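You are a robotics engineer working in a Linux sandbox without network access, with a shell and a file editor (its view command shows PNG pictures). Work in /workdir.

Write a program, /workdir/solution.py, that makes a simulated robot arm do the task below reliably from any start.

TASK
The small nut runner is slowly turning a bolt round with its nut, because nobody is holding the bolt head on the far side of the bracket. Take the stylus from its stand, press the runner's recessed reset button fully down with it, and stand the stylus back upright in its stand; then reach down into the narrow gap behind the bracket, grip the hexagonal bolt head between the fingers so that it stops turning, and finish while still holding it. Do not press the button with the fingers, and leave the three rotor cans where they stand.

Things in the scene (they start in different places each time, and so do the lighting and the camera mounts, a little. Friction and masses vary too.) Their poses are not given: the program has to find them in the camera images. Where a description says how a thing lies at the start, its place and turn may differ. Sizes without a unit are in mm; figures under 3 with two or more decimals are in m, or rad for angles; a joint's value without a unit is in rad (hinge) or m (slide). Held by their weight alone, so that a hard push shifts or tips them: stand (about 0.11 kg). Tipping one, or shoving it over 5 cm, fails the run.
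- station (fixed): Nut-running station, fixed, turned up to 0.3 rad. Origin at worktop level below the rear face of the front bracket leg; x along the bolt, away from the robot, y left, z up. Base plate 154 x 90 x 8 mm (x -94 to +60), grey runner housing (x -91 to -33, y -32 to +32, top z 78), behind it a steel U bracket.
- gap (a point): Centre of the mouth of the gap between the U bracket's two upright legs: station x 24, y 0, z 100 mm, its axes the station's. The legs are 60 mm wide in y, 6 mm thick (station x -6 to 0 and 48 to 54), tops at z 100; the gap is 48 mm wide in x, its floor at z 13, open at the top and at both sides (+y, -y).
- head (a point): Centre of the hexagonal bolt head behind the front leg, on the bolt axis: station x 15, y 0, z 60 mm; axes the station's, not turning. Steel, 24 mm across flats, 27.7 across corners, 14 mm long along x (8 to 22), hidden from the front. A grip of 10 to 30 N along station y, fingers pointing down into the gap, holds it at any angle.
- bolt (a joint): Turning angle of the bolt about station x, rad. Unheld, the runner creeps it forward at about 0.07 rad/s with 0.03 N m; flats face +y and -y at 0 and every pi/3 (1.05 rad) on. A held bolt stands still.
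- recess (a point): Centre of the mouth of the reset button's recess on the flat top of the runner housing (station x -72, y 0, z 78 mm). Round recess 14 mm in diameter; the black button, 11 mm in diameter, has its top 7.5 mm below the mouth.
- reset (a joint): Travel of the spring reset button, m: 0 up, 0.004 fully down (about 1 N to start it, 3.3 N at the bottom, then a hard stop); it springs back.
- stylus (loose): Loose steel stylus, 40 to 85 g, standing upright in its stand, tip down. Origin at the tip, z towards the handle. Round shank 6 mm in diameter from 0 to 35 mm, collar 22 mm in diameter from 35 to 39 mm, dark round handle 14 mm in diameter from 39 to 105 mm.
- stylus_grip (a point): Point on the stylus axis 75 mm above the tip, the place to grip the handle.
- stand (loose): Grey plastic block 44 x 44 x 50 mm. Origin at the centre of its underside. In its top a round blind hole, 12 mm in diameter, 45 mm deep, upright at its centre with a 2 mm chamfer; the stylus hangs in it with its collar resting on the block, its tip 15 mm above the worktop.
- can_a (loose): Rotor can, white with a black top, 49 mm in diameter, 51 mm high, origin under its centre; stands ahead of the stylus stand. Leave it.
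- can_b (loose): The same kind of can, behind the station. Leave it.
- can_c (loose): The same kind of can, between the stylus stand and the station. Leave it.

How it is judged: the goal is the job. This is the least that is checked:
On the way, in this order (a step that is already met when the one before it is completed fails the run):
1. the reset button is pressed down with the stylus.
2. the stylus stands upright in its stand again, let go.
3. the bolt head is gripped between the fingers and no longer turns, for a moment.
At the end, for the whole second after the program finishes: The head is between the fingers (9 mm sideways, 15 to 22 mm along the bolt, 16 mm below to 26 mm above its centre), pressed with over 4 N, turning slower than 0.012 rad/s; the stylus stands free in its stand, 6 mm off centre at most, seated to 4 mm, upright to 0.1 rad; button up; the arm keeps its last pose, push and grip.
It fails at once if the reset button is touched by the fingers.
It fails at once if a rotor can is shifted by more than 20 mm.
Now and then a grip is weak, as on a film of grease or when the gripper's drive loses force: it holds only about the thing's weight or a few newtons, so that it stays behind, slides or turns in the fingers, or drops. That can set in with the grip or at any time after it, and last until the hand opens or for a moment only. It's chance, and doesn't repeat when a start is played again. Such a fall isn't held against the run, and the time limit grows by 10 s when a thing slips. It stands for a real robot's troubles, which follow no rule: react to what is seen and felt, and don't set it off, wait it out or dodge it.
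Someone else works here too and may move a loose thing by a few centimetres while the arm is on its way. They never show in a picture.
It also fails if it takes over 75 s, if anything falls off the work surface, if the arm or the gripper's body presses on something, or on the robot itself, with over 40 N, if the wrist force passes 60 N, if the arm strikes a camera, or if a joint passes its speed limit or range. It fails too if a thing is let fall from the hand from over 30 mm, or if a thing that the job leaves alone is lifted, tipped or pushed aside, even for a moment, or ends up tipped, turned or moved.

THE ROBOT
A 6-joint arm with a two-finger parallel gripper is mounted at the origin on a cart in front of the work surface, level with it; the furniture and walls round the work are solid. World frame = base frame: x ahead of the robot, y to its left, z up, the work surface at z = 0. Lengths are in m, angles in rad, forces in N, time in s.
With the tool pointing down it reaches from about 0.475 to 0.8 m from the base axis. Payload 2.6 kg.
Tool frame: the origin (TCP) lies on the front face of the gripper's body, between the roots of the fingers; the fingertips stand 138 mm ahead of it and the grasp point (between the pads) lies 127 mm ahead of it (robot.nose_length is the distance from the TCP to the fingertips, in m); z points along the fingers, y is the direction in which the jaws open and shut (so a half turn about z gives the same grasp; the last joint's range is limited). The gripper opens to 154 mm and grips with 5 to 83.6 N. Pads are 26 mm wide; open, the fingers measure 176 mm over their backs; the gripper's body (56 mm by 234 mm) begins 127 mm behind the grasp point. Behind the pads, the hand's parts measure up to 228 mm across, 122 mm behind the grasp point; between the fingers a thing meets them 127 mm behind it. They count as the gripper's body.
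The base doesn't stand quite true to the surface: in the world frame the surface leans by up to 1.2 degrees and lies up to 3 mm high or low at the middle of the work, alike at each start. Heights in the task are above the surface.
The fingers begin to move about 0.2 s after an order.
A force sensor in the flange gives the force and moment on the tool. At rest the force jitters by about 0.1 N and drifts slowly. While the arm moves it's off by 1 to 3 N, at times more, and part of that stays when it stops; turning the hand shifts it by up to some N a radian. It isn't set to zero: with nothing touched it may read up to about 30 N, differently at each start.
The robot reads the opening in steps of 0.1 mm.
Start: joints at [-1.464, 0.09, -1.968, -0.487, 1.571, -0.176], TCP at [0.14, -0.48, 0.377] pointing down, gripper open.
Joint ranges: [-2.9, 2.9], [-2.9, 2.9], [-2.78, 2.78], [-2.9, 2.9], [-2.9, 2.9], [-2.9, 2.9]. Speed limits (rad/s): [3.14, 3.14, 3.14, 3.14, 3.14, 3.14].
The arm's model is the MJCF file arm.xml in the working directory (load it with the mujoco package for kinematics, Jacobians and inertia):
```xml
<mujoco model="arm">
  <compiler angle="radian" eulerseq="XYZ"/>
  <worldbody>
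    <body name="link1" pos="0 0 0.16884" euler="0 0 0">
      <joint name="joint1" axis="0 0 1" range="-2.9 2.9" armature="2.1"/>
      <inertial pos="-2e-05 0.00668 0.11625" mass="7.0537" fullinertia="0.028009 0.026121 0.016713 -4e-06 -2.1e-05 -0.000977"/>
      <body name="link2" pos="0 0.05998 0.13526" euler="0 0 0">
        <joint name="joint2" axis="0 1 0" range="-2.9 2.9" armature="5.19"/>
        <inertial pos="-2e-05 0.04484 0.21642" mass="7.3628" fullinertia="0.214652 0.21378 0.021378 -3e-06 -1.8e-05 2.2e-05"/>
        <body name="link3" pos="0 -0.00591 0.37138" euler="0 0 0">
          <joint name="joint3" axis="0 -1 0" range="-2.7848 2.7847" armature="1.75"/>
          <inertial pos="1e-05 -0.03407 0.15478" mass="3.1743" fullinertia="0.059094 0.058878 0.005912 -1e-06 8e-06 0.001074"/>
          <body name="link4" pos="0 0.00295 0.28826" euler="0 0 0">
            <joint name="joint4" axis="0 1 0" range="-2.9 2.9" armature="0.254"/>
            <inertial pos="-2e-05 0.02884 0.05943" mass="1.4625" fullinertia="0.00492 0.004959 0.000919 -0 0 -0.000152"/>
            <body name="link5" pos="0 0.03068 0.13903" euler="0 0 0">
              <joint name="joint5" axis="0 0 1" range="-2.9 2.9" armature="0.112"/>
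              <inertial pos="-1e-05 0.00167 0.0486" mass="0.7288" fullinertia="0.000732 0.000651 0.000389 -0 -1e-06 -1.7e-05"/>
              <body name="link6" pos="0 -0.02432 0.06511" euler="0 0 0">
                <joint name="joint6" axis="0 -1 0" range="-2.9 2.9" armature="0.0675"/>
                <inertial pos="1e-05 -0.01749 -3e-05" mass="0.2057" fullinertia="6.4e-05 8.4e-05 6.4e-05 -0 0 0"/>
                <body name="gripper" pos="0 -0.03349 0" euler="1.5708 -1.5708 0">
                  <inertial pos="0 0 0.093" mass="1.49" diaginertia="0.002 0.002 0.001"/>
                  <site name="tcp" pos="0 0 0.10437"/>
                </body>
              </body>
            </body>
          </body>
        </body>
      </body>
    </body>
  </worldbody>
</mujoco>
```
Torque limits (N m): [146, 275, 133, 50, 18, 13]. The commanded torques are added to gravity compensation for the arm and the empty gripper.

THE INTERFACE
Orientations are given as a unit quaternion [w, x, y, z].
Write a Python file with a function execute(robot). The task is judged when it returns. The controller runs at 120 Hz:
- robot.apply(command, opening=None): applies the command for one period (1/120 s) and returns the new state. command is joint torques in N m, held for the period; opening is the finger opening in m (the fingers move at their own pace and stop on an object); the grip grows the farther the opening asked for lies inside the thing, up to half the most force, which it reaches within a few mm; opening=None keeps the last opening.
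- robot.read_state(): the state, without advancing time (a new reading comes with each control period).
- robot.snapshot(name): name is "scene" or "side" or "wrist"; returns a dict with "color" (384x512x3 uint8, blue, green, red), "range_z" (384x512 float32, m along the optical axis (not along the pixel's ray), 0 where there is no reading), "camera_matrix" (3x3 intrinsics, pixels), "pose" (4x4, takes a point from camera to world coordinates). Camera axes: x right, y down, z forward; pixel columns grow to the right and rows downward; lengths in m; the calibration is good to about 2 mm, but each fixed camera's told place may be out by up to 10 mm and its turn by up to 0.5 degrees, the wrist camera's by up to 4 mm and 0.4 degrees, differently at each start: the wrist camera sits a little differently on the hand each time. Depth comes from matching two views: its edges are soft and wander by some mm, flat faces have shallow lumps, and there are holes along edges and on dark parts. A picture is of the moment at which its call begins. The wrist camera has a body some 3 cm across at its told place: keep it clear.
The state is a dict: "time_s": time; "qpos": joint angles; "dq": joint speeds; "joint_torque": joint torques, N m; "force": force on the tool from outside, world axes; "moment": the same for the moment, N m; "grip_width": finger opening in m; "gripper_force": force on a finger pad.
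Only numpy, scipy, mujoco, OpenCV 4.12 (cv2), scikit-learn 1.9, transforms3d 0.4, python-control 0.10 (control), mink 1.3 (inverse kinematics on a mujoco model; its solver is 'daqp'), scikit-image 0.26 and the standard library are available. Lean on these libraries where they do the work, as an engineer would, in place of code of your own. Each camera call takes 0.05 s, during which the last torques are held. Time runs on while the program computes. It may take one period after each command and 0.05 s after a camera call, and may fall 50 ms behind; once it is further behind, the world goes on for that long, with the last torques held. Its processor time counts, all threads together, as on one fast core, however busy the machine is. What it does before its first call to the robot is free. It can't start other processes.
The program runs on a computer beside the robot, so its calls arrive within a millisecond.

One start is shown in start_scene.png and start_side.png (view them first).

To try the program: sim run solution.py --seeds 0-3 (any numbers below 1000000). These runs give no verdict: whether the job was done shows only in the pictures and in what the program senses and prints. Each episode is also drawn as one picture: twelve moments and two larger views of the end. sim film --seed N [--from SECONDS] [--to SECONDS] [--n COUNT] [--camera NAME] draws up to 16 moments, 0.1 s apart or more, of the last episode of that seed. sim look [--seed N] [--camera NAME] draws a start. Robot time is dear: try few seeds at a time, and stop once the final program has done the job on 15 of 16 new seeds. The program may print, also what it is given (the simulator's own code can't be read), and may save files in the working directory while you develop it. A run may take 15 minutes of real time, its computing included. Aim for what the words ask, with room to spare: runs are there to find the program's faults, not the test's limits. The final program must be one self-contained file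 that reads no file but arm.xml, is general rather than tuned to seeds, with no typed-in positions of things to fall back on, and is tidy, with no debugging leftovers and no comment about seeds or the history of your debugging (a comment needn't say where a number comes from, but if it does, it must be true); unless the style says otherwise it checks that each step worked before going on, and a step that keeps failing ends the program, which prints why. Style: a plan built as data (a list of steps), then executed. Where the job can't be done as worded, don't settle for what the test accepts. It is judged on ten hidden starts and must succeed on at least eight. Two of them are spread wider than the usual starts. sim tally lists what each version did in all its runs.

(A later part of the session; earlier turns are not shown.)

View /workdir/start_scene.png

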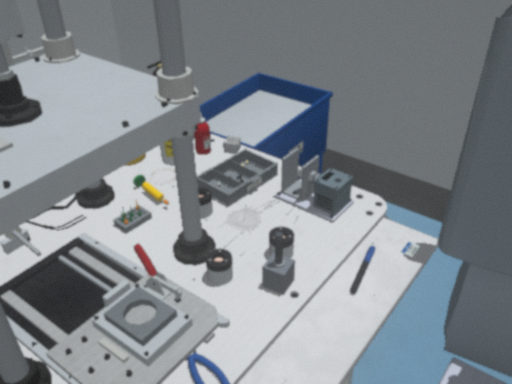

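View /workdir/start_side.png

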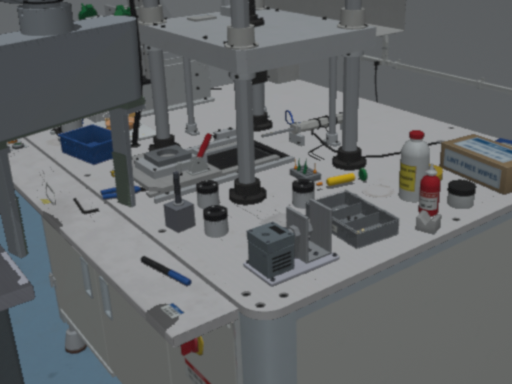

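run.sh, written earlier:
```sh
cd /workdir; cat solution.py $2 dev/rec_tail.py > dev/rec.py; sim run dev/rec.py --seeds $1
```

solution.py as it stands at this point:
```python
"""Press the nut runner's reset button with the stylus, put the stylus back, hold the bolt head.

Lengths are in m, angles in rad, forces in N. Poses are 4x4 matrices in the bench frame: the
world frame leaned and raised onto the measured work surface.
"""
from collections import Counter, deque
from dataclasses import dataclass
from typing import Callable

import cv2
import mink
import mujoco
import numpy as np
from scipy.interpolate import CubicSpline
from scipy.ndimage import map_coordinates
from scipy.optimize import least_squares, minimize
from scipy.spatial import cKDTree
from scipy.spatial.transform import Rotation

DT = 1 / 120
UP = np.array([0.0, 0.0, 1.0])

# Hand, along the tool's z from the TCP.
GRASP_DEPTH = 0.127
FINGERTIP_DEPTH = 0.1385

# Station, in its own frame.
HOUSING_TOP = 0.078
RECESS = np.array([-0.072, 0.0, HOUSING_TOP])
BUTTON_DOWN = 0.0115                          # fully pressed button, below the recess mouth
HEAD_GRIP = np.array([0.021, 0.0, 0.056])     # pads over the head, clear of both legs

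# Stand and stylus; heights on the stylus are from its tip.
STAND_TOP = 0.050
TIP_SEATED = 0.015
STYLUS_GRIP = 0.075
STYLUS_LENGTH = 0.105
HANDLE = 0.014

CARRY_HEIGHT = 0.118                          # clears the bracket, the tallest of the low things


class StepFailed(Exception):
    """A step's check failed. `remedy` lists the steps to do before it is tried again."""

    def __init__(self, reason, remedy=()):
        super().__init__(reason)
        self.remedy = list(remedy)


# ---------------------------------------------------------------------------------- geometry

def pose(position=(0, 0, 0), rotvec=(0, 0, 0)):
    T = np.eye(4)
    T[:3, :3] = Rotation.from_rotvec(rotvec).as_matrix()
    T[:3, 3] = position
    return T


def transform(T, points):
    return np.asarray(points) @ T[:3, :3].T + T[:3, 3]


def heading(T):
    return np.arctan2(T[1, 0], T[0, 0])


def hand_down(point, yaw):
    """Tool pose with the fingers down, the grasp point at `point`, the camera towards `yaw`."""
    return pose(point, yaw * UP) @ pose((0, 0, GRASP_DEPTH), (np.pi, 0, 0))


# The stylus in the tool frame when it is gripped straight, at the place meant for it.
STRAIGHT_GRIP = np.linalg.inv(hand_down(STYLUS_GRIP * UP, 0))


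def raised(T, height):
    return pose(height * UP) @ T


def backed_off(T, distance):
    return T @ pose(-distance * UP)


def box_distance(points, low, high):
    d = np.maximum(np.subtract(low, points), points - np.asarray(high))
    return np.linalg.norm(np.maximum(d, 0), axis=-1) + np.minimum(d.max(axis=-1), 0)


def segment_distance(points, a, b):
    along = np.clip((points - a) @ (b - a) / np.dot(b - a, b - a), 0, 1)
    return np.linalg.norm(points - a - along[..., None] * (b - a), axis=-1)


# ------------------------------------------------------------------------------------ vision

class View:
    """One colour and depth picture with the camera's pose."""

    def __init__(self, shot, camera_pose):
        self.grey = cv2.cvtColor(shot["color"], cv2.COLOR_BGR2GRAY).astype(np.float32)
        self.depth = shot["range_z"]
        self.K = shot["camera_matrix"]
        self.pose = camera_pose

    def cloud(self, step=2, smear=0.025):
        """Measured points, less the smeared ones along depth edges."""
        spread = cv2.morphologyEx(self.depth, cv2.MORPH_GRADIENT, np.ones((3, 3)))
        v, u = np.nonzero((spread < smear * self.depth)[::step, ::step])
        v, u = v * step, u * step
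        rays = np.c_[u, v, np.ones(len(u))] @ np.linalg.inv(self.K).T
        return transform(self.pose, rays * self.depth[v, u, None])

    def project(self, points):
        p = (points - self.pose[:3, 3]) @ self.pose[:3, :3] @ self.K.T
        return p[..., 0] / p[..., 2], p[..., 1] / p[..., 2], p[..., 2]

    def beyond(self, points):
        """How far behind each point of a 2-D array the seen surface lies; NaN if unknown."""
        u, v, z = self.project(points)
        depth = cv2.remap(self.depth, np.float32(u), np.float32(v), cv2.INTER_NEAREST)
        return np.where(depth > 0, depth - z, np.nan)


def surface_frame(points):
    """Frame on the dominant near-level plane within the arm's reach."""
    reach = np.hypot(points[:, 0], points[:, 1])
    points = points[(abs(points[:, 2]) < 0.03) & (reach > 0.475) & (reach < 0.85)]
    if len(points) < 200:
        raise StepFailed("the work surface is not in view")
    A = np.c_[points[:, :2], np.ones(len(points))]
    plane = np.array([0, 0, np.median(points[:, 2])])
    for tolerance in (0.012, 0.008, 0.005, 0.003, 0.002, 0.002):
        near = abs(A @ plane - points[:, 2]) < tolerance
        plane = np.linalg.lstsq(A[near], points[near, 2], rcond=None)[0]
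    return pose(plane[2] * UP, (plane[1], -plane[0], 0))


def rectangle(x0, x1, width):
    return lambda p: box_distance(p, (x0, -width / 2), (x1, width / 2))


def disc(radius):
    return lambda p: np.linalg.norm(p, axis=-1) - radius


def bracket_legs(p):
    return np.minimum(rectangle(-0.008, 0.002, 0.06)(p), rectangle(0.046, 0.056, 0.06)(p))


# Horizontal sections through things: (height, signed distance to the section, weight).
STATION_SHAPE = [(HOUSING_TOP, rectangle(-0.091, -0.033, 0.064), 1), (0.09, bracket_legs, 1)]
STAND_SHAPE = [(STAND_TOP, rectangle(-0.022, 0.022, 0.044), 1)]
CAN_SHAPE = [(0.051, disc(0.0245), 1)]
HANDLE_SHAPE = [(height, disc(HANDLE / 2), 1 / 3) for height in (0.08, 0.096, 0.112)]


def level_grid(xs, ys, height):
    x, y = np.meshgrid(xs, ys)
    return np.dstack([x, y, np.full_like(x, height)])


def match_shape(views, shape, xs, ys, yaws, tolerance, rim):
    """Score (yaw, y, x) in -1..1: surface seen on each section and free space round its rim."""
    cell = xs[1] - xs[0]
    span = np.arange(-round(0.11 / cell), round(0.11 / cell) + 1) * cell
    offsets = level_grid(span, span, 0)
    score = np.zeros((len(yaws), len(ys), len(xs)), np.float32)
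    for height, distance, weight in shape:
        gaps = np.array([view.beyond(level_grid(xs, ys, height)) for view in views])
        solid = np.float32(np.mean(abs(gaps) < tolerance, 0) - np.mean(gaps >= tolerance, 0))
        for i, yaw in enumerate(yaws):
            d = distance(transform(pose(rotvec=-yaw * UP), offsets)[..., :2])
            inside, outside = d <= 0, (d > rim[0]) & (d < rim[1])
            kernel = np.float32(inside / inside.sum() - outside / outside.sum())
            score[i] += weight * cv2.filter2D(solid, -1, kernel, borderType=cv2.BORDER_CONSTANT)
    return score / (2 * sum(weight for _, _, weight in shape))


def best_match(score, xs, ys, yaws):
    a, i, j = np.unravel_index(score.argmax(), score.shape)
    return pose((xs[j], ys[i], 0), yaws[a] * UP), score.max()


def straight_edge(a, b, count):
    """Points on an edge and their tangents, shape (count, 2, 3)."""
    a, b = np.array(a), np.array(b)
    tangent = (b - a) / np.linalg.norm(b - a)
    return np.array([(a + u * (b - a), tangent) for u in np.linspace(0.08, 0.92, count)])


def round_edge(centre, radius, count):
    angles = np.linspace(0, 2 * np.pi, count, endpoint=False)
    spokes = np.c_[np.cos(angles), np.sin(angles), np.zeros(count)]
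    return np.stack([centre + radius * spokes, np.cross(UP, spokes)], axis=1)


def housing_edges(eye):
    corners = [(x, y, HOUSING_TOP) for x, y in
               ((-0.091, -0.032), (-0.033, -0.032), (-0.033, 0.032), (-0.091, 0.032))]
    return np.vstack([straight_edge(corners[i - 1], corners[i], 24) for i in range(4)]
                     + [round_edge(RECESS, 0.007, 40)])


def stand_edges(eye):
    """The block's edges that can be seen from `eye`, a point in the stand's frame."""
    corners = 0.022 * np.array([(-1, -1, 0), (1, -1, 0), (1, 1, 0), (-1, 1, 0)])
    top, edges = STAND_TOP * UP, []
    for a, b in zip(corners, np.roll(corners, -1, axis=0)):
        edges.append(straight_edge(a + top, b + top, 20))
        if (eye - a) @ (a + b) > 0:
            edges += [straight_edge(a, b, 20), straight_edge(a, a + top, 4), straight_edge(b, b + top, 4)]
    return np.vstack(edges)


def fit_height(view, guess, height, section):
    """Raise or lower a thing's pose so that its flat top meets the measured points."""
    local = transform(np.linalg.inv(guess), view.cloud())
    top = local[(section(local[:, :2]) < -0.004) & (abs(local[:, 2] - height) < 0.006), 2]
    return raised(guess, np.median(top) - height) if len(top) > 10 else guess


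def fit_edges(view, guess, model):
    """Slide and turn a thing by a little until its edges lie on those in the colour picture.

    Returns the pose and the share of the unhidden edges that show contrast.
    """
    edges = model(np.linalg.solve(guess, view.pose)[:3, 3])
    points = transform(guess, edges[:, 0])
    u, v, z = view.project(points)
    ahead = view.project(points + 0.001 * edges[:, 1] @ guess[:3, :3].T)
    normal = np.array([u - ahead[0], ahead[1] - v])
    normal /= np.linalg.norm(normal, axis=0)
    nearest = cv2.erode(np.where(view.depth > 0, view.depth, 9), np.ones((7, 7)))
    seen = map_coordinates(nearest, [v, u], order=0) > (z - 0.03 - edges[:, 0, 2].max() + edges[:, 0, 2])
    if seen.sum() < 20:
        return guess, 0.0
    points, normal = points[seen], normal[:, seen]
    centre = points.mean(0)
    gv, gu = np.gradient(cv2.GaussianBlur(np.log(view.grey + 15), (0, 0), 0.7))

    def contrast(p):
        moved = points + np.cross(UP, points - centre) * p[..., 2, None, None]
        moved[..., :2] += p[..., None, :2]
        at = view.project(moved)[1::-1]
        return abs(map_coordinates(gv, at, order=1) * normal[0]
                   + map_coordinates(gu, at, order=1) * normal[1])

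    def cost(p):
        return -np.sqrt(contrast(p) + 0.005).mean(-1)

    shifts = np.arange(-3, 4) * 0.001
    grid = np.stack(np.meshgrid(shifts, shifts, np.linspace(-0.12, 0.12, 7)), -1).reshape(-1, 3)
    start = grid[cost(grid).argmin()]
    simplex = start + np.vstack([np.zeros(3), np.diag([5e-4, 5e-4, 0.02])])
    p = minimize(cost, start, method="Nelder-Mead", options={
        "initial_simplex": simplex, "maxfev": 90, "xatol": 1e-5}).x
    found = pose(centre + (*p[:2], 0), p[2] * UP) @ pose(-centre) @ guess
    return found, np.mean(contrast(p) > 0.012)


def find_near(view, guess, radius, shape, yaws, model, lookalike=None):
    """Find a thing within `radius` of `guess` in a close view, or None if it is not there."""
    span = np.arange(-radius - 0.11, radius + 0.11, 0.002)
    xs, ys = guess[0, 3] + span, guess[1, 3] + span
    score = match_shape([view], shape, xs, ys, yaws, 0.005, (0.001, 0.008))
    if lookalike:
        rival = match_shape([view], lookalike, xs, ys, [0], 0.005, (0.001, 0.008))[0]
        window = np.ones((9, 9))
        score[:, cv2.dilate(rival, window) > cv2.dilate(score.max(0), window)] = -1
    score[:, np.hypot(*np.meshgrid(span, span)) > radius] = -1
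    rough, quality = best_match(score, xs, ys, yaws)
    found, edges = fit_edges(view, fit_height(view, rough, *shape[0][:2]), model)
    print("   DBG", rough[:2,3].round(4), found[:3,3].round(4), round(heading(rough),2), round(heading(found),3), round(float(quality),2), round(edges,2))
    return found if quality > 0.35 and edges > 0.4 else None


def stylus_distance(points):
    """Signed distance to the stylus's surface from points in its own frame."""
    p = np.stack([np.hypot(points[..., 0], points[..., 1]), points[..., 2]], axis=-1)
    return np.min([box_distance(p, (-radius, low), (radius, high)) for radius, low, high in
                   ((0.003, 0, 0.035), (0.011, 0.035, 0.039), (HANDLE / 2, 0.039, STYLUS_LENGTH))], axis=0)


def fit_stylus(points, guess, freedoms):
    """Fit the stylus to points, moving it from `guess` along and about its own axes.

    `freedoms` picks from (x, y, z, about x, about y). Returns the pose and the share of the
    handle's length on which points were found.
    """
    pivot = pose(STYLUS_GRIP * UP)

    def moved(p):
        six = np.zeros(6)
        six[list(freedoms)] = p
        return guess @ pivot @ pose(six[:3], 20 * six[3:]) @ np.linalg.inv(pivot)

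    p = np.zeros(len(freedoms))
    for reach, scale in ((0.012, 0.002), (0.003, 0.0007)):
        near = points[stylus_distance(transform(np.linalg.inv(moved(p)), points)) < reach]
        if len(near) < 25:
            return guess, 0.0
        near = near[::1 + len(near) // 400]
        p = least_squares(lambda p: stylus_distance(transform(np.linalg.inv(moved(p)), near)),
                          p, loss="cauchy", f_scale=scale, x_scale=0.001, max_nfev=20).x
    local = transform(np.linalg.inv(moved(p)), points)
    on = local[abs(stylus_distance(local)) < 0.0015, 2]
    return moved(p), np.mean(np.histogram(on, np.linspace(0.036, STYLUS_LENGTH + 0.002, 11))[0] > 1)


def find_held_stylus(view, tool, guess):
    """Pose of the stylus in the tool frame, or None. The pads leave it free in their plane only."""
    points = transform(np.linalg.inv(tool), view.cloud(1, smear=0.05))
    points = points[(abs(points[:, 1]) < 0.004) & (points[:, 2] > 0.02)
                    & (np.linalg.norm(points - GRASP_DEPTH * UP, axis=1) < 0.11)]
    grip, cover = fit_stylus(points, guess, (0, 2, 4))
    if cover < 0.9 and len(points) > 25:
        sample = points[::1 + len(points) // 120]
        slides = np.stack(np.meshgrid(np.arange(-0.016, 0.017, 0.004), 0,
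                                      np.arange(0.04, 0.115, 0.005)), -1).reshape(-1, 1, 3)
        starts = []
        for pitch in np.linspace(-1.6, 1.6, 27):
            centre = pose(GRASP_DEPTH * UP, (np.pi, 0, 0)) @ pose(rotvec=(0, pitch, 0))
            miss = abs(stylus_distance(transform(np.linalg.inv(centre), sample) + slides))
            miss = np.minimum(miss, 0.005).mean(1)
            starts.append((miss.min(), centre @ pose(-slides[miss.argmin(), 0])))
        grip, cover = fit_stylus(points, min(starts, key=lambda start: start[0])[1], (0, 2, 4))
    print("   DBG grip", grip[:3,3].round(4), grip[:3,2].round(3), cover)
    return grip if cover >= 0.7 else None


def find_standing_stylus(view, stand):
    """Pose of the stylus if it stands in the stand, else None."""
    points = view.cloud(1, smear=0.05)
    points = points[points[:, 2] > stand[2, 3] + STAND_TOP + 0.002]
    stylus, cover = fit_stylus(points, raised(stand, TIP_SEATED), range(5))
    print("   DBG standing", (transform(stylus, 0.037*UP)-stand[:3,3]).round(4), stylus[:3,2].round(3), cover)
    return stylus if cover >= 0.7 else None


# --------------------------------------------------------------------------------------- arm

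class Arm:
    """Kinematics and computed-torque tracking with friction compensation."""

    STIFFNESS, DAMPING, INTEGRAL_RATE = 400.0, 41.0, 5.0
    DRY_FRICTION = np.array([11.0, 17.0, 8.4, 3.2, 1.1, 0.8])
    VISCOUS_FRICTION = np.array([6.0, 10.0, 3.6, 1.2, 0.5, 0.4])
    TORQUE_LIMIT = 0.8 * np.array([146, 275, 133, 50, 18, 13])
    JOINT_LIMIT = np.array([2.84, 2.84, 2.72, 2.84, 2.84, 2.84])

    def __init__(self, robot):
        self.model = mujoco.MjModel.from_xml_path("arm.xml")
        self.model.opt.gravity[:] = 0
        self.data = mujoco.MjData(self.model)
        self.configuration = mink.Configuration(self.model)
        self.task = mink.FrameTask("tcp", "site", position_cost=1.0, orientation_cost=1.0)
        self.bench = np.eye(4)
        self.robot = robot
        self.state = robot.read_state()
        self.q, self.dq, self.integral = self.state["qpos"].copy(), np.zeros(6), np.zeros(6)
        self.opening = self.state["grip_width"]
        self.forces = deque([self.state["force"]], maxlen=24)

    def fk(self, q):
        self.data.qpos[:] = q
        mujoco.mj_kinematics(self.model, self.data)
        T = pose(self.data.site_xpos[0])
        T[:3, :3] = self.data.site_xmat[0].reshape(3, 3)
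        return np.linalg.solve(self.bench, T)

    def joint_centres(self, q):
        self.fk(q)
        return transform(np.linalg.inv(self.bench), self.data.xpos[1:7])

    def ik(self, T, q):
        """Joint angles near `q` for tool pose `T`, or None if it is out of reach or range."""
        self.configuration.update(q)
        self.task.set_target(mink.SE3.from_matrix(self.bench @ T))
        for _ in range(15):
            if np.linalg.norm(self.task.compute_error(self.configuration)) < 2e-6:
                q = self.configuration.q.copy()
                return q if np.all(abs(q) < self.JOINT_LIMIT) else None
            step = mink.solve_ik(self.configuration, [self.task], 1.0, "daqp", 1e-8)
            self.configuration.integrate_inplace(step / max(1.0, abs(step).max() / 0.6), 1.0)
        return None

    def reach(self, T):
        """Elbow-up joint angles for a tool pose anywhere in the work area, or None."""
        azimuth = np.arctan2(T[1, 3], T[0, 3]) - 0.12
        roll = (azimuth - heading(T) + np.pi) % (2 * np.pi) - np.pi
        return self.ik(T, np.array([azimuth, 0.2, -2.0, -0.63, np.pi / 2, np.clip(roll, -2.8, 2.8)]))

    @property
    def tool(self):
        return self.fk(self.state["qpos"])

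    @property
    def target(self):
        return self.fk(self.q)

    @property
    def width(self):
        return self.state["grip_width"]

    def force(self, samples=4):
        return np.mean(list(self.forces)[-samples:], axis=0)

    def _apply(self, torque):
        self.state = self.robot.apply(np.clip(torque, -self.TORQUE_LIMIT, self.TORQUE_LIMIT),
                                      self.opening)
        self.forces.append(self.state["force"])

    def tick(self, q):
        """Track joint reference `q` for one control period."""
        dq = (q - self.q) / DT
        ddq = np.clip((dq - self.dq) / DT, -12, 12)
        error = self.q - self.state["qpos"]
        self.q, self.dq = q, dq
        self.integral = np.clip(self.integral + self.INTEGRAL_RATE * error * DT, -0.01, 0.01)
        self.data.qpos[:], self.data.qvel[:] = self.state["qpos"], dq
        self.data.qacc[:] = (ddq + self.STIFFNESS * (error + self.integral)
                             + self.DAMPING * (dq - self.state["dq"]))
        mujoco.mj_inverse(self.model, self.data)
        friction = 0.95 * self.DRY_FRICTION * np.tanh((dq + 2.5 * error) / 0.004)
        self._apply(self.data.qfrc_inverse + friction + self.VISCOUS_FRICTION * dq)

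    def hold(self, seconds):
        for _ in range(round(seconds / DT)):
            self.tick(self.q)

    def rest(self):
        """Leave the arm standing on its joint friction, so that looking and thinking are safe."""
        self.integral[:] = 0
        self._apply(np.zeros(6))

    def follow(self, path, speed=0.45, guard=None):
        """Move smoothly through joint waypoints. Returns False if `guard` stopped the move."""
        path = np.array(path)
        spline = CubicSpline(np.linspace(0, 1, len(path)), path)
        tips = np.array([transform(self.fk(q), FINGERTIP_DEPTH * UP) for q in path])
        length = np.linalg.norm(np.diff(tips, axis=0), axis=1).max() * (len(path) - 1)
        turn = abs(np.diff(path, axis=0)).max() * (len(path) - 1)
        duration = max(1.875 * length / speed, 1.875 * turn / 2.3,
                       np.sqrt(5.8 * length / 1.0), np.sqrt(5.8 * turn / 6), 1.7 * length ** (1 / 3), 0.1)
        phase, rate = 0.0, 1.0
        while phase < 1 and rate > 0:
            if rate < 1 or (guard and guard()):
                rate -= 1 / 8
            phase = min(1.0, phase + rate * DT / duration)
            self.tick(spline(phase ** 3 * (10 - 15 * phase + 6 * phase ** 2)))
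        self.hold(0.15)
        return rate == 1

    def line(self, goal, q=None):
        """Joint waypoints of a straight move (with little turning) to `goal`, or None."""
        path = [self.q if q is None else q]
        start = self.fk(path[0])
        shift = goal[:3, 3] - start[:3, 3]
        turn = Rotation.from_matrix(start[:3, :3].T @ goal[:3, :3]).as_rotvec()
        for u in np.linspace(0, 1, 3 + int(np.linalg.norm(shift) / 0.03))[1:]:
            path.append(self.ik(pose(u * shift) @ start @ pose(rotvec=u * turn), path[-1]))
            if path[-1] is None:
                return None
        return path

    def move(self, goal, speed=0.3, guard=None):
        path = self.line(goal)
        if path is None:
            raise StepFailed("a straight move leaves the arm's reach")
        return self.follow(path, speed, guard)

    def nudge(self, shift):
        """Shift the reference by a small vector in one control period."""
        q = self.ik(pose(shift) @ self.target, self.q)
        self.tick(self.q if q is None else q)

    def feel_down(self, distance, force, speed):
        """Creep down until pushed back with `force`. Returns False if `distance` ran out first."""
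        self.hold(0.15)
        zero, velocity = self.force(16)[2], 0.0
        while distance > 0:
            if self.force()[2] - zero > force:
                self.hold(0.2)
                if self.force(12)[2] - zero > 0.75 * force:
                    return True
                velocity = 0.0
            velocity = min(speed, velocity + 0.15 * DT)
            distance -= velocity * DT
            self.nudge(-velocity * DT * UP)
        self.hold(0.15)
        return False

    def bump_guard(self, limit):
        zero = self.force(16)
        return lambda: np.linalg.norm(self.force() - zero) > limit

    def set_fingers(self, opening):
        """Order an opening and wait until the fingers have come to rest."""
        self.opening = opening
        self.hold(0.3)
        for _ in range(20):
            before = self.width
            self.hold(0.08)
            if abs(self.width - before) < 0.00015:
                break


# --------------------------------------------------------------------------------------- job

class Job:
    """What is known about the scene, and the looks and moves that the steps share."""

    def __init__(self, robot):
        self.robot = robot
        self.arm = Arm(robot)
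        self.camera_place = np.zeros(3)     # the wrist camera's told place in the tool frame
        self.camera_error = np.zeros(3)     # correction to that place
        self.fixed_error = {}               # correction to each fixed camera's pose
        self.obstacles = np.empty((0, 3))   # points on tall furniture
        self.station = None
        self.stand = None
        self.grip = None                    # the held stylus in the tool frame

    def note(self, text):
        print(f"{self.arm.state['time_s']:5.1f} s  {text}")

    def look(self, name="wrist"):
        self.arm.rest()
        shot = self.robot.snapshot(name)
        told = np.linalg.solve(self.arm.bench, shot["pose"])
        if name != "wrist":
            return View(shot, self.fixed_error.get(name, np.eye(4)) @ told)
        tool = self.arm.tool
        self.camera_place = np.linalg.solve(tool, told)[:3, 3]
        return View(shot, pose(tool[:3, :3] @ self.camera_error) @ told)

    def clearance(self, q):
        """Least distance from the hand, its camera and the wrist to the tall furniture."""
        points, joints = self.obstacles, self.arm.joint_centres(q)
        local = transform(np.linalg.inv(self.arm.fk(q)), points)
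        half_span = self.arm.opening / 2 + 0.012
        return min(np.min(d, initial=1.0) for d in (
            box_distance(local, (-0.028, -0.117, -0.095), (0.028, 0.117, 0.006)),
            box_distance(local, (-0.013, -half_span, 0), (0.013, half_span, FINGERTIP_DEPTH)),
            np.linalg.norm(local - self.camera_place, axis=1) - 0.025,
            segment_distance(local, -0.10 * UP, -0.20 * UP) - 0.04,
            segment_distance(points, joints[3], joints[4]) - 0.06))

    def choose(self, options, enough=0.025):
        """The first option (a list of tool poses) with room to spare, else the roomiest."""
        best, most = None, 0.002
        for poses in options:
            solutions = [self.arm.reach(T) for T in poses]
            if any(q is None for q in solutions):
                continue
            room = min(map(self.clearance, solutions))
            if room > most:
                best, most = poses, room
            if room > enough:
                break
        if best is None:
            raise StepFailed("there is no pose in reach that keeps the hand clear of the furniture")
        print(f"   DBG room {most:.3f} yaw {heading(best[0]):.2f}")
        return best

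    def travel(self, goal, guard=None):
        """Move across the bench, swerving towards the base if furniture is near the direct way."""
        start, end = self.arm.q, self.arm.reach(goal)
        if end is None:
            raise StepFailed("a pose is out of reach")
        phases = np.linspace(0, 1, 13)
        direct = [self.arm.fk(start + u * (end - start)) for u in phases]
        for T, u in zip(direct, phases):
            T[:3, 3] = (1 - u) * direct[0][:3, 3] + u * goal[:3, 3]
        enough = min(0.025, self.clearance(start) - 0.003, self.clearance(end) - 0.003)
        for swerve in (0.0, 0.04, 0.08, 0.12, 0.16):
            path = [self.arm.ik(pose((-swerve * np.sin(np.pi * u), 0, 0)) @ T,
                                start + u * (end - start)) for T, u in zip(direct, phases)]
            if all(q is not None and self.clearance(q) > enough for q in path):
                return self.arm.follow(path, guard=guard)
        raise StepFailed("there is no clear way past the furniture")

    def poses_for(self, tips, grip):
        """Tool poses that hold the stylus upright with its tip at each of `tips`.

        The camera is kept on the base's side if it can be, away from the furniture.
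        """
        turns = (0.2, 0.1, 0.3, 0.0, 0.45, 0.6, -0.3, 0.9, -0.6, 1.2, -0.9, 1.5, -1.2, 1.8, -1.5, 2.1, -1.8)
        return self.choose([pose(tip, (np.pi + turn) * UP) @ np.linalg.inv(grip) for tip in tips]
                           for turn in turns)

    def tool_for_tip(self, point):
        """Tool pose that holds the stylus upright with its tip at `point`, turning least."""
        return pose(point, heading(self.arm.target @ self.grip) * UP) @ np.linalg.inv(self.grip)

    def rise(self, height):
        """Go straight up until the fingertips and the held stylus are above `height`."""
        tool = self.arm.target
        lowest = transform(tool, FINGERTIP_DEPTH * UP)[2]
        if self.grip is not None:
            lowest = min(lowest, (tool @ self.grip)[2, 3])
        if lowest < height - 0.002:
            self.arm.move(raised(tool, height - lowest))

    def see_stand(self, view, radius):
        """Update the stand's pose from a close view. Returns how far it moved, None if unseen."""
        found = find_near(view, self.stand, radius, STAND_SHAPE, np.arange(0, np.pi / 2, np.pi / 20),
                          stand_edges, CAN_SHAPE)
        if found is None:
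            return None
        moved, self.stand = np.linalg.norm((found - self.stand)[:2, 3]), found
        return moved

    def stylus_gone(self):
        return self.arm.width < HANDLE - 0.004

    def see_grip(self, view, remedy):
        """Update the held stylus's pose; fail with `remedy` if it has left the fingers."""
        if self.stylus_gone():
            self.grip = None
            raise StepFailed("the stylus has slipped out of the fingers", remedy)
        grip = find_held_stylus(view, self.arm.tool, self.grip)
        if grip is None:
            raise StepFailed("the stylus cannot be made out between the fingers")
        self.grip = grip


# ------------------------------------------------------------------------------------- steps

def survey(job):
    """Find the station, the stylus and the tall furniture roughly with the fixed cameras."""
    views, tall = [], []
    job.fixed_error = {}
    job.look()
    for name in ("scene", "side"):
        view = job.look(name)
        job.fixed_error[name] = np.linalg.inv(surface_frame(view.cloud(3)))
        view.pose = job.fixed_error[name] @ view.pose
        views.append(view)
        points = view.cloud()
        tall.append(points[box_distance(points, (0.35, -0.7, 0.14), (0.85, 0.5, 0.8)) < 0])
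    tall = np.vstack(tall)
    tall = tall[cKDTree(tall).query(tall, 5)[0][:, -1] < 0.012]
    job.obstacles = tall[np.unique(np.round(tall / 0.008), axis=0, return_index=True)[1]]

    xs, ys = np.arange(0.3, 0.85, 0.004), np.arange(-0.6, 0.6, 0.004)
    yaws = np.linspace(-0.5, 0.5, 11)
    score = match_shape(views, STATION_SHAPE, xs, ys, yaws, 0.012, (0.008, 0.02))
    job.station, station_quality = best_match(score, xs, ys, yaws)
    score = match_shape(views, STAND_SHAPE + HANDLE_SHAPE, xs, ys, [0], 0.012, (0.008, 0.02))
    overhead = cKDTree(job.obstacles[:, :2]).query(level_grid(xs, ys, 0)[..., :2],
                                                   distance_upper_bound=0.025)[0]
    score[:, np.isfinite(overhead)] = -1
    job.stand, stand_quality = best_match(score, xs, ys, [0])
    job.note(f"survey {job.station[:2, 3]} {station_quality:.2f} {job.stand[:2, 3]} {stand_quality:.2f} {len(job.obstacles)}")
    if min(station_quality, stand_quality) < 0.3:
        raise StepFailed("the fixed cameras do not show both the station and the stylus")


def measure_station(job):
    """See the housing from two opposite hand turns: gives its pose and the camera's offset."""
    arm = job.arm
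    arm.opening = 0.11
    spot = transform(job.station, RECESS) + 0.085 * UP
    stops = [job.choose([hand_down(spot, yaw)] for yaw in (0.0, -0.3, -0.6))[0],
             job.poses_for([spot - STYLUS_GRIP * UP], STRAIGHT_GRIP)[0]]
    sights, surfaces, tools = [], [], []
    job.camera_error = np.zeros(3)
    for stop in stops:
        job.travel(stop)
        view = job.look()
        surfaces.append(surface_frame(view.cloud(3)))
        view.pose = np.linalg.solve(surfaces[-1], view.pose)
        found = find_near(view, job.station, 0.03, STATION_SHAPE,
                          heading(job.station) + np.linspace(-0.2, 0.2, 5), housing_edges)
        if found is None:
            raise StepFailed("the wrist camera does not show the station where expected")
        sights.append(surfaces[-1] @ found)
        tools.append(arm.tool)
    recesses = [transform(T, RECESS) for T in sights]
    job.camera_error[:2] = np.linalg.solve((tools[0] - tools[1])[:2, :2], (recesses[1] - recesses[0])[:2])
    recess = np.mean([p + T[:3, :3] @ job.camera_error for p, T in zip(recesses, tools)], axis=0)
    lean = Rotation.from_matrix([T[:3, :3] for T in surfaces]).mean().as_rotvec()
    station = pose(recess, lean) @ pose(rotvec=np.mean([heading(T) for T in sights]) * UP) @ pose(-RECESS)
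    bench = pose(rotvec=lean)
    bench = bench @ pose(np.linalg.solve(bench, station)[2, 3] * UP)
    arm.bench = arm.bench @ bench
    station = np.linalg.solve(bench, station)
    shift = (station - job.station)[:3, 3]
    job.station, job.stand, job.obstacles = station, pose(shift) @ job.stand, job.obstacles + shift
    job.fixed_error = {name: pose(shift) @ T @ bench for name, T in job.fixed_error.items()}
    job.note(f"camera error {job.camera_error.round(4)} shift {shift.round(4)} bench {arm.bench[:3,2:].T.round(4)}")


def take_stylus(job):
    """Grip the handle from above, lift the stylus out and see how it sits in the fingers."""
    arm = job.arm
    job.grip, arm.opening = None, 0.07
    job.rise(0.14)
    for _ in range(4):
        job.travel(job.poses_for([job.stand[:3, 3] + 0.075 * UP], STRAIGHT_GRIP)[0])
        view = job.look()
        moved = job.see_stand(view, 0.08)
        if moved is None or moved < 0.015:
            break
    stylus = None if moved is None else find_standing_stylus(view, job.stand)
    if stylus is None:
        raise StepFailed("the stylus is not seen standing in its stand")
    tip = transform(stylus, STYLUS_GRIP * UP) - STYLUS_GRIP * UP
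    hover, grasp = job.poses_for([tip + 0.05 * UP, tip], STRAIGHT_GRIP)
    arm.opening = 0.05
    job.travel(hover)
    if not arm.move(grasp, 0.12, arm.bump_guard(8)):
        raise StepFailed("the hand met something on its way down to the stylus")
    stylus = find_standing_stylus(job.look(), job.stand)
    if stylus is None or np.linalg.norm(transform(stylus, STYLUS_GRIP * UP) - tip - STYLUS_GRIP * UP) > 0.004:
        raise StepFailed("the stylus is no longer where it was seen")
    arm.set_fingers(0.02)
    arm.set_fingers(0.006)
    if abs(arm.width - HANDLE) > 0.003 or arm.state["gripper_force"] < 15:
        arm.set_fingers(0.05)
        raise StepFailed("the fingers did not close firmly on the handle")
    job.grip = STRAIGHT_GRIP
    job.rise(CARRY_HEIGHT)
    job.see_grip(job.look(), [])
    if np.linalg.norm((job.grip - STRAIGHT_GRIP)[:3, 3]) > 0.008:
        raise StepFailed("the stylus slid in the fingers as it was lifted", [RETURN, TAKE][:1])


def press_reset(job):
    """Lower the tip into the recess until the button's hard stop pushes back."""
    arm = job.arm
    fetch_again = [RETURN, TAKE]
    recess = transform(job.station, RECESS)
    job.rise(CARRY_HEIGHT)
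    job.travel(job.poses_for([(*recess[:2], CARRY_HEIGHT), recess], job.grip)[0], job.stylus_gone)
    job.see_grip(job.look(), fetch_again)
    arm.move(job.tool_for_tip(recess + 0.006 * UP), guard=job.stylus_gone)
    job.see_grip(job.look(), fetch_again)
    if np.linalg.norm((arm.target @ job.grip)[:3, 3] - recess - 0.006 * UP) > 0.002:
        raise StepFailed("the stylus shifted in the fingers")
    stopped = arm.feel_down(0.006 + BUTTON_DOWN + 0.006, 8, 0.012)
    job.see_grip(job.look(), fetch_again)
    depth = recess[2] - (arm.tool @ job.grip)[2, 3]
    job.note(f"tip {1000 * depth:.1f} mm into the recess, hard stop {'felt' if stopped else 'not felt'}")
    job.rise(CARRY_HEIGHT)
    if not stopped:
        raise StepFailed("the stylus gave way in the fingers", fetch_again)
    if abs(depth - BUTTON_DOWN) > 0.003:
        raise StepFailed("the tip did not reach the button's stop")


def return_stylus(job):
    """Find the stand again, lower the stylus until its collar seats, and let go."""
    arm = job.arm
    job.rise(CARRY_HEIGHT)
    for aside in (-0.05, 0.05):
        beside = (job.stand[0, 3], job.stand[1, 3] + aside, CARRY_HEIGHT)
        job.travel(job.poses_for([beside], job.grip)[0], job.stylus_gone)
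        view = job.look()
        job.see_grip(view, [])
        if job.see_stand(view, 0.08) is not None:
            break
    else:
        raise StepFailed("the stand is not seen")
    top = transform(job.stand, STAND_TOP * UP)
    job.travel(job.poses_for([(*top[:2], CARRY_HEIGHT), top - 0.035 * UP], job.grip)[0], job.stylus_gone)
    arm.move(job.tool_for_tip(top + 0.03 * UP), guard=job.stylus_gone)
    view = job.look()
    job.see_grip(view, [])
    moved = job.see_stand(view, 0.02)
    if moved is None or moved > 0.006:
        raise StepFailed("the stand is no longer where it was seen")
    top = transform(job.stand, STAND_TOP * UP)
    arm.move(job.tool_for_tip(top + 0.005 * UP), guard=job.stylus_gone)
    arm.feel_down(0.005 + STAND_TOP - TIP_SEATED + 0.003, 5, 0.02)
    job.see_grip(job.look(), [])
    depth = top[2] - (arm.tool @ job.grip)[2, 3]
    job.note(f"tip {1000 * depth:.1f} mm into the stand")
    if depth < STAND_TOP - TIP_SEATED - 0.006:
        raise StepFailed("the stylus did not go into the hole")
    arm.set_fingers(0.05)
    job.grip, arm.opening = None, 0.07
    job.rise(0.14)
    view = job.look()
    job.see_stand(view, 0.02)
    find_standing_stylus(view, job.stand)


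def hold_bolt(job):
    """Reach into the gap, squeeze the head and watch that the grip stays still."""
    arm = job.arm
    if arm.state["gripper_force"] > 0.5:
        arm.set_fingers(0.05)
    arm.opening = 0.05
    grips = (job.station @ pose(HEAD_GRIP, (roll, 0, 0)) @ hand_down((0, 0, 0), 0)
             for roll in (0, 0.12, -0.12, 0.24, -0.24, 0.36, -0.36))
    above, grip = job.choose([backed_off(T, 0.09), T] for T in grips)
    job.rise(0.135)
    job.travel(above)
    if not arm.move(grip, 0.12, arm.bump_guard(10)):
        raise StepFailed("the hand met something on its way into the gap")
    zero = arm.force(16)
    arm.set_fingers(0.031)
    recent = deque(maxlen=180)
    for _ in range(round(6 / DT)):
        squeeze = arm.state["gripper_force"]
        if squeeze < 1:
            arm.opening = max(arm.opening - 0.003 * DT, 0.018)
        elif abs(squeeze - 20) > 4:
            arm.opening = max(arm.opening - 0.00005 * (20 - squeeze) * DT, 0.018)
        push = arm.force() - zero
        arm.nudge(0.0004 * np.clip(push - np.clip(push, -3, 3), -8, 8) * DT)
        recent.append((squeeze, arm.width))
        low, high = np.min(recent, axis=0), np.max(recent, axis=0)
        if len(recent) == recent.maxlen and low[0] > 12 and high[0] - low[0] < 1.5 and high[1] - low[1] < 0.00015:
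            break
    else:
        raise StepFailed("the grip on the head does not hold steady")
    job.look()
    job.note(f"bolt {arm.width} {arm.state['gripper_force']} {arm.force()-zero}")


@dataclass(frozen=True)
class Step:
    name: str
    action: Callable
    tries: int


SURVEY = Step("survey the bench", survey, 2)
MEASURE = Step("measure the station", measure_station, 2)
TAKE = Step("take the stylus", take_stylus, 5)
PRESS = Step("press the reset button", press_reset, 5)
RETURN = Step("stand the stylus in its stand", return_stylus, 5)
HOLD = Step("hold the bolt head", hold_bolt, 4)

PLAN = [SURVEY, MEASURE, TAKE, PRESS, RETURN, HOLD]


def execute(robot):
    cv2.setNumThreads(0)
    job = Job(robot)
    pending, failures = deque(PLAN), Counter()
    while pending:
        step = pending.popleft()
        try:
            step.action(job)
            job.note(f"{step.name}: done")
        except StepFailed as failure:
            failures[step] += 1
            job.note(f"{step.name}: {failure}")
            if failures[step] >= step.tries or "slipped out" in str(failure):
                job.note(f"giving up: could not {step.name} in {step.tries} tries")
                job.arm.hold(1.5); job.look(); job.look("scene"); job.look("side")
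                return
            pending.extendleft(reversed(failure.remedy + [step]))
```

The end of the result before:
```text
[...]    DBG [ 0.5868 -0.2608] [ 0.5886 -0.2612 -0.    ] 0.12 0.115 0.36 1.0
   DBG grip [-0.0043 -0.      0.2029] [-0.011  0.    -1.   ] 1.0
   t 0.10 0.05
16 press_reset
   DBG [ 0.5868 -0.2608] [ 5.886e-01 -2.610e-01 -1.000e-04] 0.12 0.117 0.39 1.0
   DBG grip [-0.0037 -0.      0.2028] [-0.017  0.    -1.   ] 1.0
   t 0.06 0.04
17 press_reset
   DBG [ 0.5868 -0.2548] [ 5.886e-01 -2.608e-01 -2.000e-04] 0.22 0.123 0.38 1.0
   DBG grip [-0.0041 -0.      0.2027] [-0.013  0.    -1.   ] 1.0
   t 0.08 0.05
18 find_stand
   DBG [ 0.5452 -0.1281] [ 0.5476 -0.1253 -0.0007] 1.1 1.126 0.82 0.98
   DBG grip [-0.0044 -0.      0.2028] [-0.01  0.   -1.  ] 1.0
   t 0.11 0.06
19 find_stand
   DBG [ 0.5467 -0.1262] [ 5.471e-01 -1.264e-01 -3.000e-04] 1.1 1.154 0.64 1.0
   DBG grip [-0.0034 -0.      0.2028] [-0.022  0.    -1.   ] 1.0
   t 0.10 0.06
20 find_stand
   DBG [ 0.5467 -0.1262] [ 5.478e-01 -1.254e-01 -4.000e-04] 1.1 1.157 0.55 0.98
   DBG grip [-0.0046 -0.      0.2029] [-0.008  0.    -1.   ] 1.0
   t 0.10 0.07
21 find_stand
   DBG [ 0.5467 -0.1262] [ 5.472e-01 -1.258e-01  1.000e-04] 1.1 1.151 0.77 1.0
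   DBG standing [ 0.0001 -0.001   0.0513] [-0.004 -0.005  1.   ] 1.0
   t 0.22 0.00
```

```bash
cd /workdir; sed -i 's/\[RETURN, TAKE\]\[:1\]/[RETURN]/' solution.py; sh dev/run.sh 0-3
```

```text
seed 0: ran (32.74 s, 0.28 s of it while the program computed)
  peaks (forces smoothed over 0.04 s; joint_speed as a share of its limit): {'wrist_N': 17.01, 'joint_speed': 0.73}
  printed:
      0.1 s  survey [ 0.58 -0.26] 0.59 [ 0.54  -0.124] 0.57 2404
      0.1 s  survey the bench: done
       DBG room 0.088 yaw 0.00
       DBG room 0.108 yaw -2.94
       DBG [ 0.588 -0.262] [ 5.868e-01 -2.618e-01  3.000e-04] 0.1 0.11 0.66 0.99
       DBG [ 0.59  -0.262] [ 5.911e-01 -2.597e-01  3.000e-04] 0.1 0.123 0.66 0.99
      4.8 s  camera error [ 0.0023 -0.0007  0.    ] shift [ 0.0089 -0.001  -0.    ] bench [[1.290e-02 1.600e-03 9.999e-01]
     [1.000e-04 0.000e+00 1.060e-02]]
      4.8 s  measure the station: done
       DBG room 0.042 yaw -2.94
       DBG [ 0.5469 -0.125 ] [ 5.472e-01 -1.260e-01 -1.000e-04] 1.1 1.143 0.77 0.99
       DBG standing [ 0.0003 -0.0001  0.0514] [-0.005  0.01   1.   ] 1.0
       DBG room 0.036 yaw -2.94
       DBG standing [0.0002 0.0004 0.0518] [0.006 0.011 1.   ] 1.0
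       DBG grip [ 0.001  -0.      0.2018] [-0.011  0.    -1.   ] 1.0
      9.6 s  take the stylus: done
       DBG room 0.110 yaw -2.94
       DBG grip [ 0.001  -0.      0.2018] [-0.011  0.    -1.   ] 1.0
       DBG grip [ 0.0013 -0.      0.2017] [-0.017  0.    -1.   ] 1.0
       DBG grip [ 0.0018 -0.      0.2016] [-0.025  0.    -1.   ] 1.0
     13.6 s  tip 11.7 mm into the recess, hard stop felt
     14.4 s  press the reset button: done
       DBG room 0.061 yaw -2.94
       DBG grip [ 0.0009 -0.      0.2017] [-0.012  0.    -1.   ] 1.0
       DBG [ 0.5452 -0.126 ] [ 0.5475 -0.1253 -0.0007] 1.1 1.105 0.85 0.99
       DBG room 0.039 yaw -2.94
       DBG grip [ 0.0015 -0.      0.2017] [-0.019  0.    -1.   ] 1.0
       DBG [ 0.5455 -0.1253] [ 5.473e-01 -1.261e-01 -2.000e-04] 1.1 1.148 0.68 0.99
       DBG grip [ 0.0017 -0.      0.2018] [-0.021  0.    -1.   ] 1.0
     20.4 s  tip 34.9 mm into the stand
       DBG [ 0.5473 -0.1261] [ 0.5471 -0.1261  0.    ] 1.1 1.151 0.76 0.99
       DBG standing [ 0.0013 -0.0011  0.0516] [-0.009  0.005  1.   ] 1.0
     21.9 s  stand the stylus in its stand: done
       DBG room 0.047 yaw 0.12
     31.4 s  bolt 0.024200000000000003 19.594671428203583 [-0.85090645  1.96047784  1.44210609]
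     31.4 s  hold the bolt head: done
    TAG f2906
seed 1: ran (33.22 s, 0.32 s of it while the program computed)
  peaks (forces smoothed over 0.04 s; joint_speed as a share of its limit): {'wrist_N': 16.67, 'joint_speed': 0.73}
  printed:
      0.1 s  survey [ 0.568 -0.3  ] 0.73 [ 0.468 -0.148] 0.58 2594
      0.1 s  survey the bench: done
       DBG room 0.126 yaw 0.00
       DBG room 0.147 yaw -2.94
       DBG [ 0.56  -0.294] [ 5.601e-01 -2.969e-01  3.000e-04] 0.3 0.264 0.64 0.96
       DBG [ 0.562 -0.3  ] [ 5.636e-01 -3.009e-01  2.000e-04] 0.3 0.265 0.71 0.99
      4.7 s  camera error [0.0015 0.0022 0.    ] shift [-0.0065  0.0009  0.    ] bench [[1.300e-02 1.600e-03 9.999e-01]
     [1.000e-04 0.000e+00 1.070e-02]]
      4.7 s  measure the station: done
       DBG room 0.131 yaw -2.94
       DBG [ 0.4615 -0.1471] [ 0.4628 -0.1454 -0.    ] 1.41 1.385 0.75 1.0
       DBG standing [-0.0007 -0.0004  0.0517] [ 0.009 -0.011  1.   ] 1.0
       DBG room 0.125 yaw -2.94
       DBG standing [-0.0003 -0.0004  0.0516] [0.003 0.001 1.   ] 1.0
       DBG grip [ 0.0009 -0.      0.2022] [-0.01  0.   -1.  ] 1.0
      9.6 s  take the stylus: done
       DBG room 0.149 yaw -2.94
       DBG grip [-0.0009 -0.      0.2023] [ 0.007  0.    -1.   ] 1.0
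       DBG grip [ 1.000e-04 -0.000e+00  2.024e-01] [-0.005  0.    -1.   ] 1.0
       DBG grip [ 0.0008 -0.      0.2023] [-0.011  0.    -1.   ] 1.0
     13.6 s  tip 12.1 mm into the recess, hard stop felt
     14.4 s  press the reset button: done
       DBG room 0.148 yaw -2.94
       DBG grip [ 0.0004 -0.      0.2023] [-0.01  0.   -1.  ] 1.0
       DBG [ 0.4608 -0.1454] [ 4.626e-01 -1.457e-01 -3.000e-04] 1.41 1.418 0.85 0.99
       DBG room 0.128 yaw -2.94
       DBG grip [-2.000e-04 -0.000e+00  2.022e-01] [ 0.002  0.    -1.   ] 1.0
       DBG [ 0.4586 -0.1457] [ 4.632e-01 -1.452e-01 -4.000e-04] 0.0 -0.169 0.66 1.0
       DBG grip [ 0.001  -0.      0.2022] [-0.011  0.    -1.   ] 1.0
     20.5 s  tip 35.0 mm into the stand
       DBG [ 0.4612 -0.1452] [ 0.4628 -0.1454  0.    ] 1.41 1.394 0.74 1.0
       DBG standing [ 0.0013 -0.0017  0.0515] [-0.001  0.014  1.   ] 1.0
     22.0 s  stand the stylus in its stand: done
       DBG room 0.063 yaw 0.26
     31.9 s  bolt 0.0244 17.398188384831883 [-0.4179619   3.50330695  3.86890496]
     31.9 s  hold the bolt head: done
    TAG 5ee95
seed 2: ran (34.7 s, 0.31 s of it while the program computed)
  peaks (forces smoothed over 0.04 s; joint_speed as a share of its limit): {'wrist_N': 17.65, 'joint_speed': 0.73}
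  printed:
      0.1 s  survey [ 0.576 -0.348] 0.59 [ 0.476 -0.08 ] 0.49 2457
      0.1 s  survey the bench: done
       DBG room 0.150 yaw 0.00
       DBG room 0.164 yaw -2.94
       DBG [ 0.576 -0.358] [ 5.763e-01 -3.584e-01  2.000e-04] -0.2 -0.193 0.66 0.99
       DBG [ 0.58  -0.354] [ 5.807e-01 -3.537e-01  2.000e-04] -0.2 -0.183 0.71 1.0
      4.7 s  camera error [ 0.0025 -0.0015  0.    ] shift [ 0.0025 -0.0083  0.    ] bench [[1.360e-02 1.700e-03 9.999e-01]
     [1.000e-04 0.000e+00 9.900e-03]]
      4.7 s  measure the station: done
       DBG room 0.107 yaw -2.94
       DBG [ 0.4765 -0.0843] [ 0.4779 -0.0846  0.    ] 0.79 0.85 0.78 1.0
       DBG standing [-0.0001 -0.0009  0.0515] [-0.012  0.015  1.   ] 1.0
       DBG room 0.105 yaw -2.94
       DBG standing [-0.0013 -0.0006  0.0516] [0.028 0.001 1.   ] 1.0
       DBG grip [ 0.0003 -0.      0.2022] [-0.004  0.    -1.   ] 1.0
      9.7 s  take the stylus: done
       DBG room 0.159 yaw -2.94
       DBG grip [-0.     -0.      0.2023] [ 0.  0. -1.] 1.0
       DBG grip [ 0.0022 -0.      0.2025] [-0.028  0.    -1.   ] 1.0
     11.9 s  press the reset button: the stylus shifted in the fingers
       DBG room 0.161 yaw -2.94
       DBG grip [ 0.0022 -0.      0.2023] [-0.027  0.    -1.   ] 1.0
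       DBG grip [ 0.0011 -0.      0.2024] [-0.017  0.    -1.   ] 1.0
       DBG grip [ 0.002  -0.      0.2023] [-0.027  0.    -1.   ] 1.0
     15.9 s  tip 12.2 mm into the recess, hard stop felt
     16.7 s  press the reset button: done
       DBG room 0.123 yaw -2.94
       DBG grip [ 0.0006 -0.      0.2021] [-0.008  0.    -1.   ] 1.0
       DBG [ 0.4779 -0.0866] [ 4.775e-01 -8.430e-02 -2.000e-04] 0.79 0.856 0.82 1.0
       DBG room 0.107 yaw -2.94
       DBG grip [ 0.0024 -0.      0.2023] [-0.031  0.    -1.   ] 1.0
       DBG [ 0.4755 -0.0843] [ 4.779e-01 -8.460e-02 -1.000e-04] 0.79 0.847 0.67 1.0
       DBG grip [ 0.0025 -0.      0.2024] [-0.034  0.    -0.999] 1.0
     23.0 s  tip 35.4 mm into the stand
       DBG [ 0.4759 -0.0846] [ 4.779e-01 -8.450e-02  2.000e-04] 0.79 0.85 0.77 1.0
       DBG standing [ 0.0015 -0.0014  0.0512] [0.005 0.015 1.   ] 1.0
     24.5 s  stand the stylus in its stand: done
       DBG room 0.112 yaw -0.19
     33.4 s  bolt 0.0264 17.114280845089525 [-0.09871078  1.46121042  3.18586685]
     33.4 s  hold the bolt head: done
    TAG 8d6aa
seed 3: ran (34.27 s, 0.23 s of it while the program computed)
  peaks (forces smoothed over 0.04 s; joint_speed as a share of its limit): {'wrist_N': 15.78, 'joint_speed': 0.73}
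  printed:
      0.1 s  survey [ 0.548 -0.396] 0.60 [ 0.512 -0.068] 0.54 2627
      0.1 s  survey the bench: done
       DBG room 0.200 yaw 0.00
       DBG room 0.216 yaw -2.94
       DBG [ 0.544 -0.394] [ 0.5442 -0.3941  0.0008] 0.0 0.033 0.65 1.0
       DBG [ 0.544 -0.396] [ 0.5443 -0.3941  0.0007] 0.0 0.043 0.7 0.99
      4.5 s  camera error [0.     0.0002 0.    ] shift [-0.0039  0.0019  0.    ] bench [[1.200e-02 1.000e-03 9.999e-01]
     [1.000e-04 0.000e+00 1.020e-02]]
      4.5 s  measure the station: done
       DBG room 0.074 yaw -2.94
       DBG [ 0.5101 -0.0701] [ 5.103e-01 -6.960e-02 -5.000e-04] 0.94 0.935 0.76 0.98
       DBG standing [-0.0008 -0.0006  0.052 ] [0.016 0.017 1.   ] 1.0
       DBG room 0.070 yaw -2.94
       DBG standing [-0.0002  0.0001  0.0523] [0.002 0.001 1.   ] 1.0
       DBG grip [-0.    -0.     0.202] [ 0.006  0.    -1.   ] 1.0
      9.8 s  take the stylus: done
       DBG room 0.217 yaw -2.94
       DBG grip [ 0.0007 -0.      0.202 ] [-0.002  0.    -1.   ] 1.0
       DBG grip [ 1.000e-04 -0.000e+00  2.019e-01] [ 0.004  0.    -1.   ] 1.0
       DBG grip [ 0.0011 -0.      0.2021] [-0.008  0.    -1.   ] 1.0
     14.1 s  tip 11.6 mm into the recess, hard stop felt
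     15.0 s  press the reset button: done
       DBG room 0.083 yaw -2.94
       DBG grip [ 0.     -0.      0.2021] [ 0.005  0.    -1.   ] 1.0
       DBG [ 0.5103 -0.0716] [ 0.5099 -0.0693 -0.001 ] 0.94 0.92 0.84 1.0
       DBG room 0.069 yaw -2.94
       DBG grip [-1.00e-04 -0.00e+00  2.02e-01] [ 0.005  0.    -1.   ] 1.0
       DBG [ 0.5099 -0.0693] [ 0.5103 -0.0697 -0.0007] 0.94 0.93 0.64 0.97
       DBG grip [ 0.0009 -0.      0.202 ] [-0.007  0.    -1.   ] 1.0
     21.4 s  tip 34.5 mm into the stand
       DBG [ 0.5103 -0.0697] [ 5.101e-01 -6.990e-02 -4.000e-04] 0.94 0.932 0.77 0.98
       DBG standing [ 0.0003 -0.0007  0.0519] [0.015 0.026 1.   ] 1.0
     22.9 s  stand the stylus in its stand: done
       DBG room 0.148 yaw 0.04
     32.9 s  bolt 0.0247 17.745460476726294 [ 4.79688113 -0.65676156 -4.99426773]
     32.9 s  hold the bolt head: done
    TAG 33351
seed 0 drawn, picture: /workdir/pics/film_23_0.png
seed 1 drawn, picture: /workdir/pics/film_23_1.png
seed 2 drawn, picture: /workdir/pics/film_23_2.png
seed 3 drawn, picture: /workdir/pics/film_23_3.png
4 run
```

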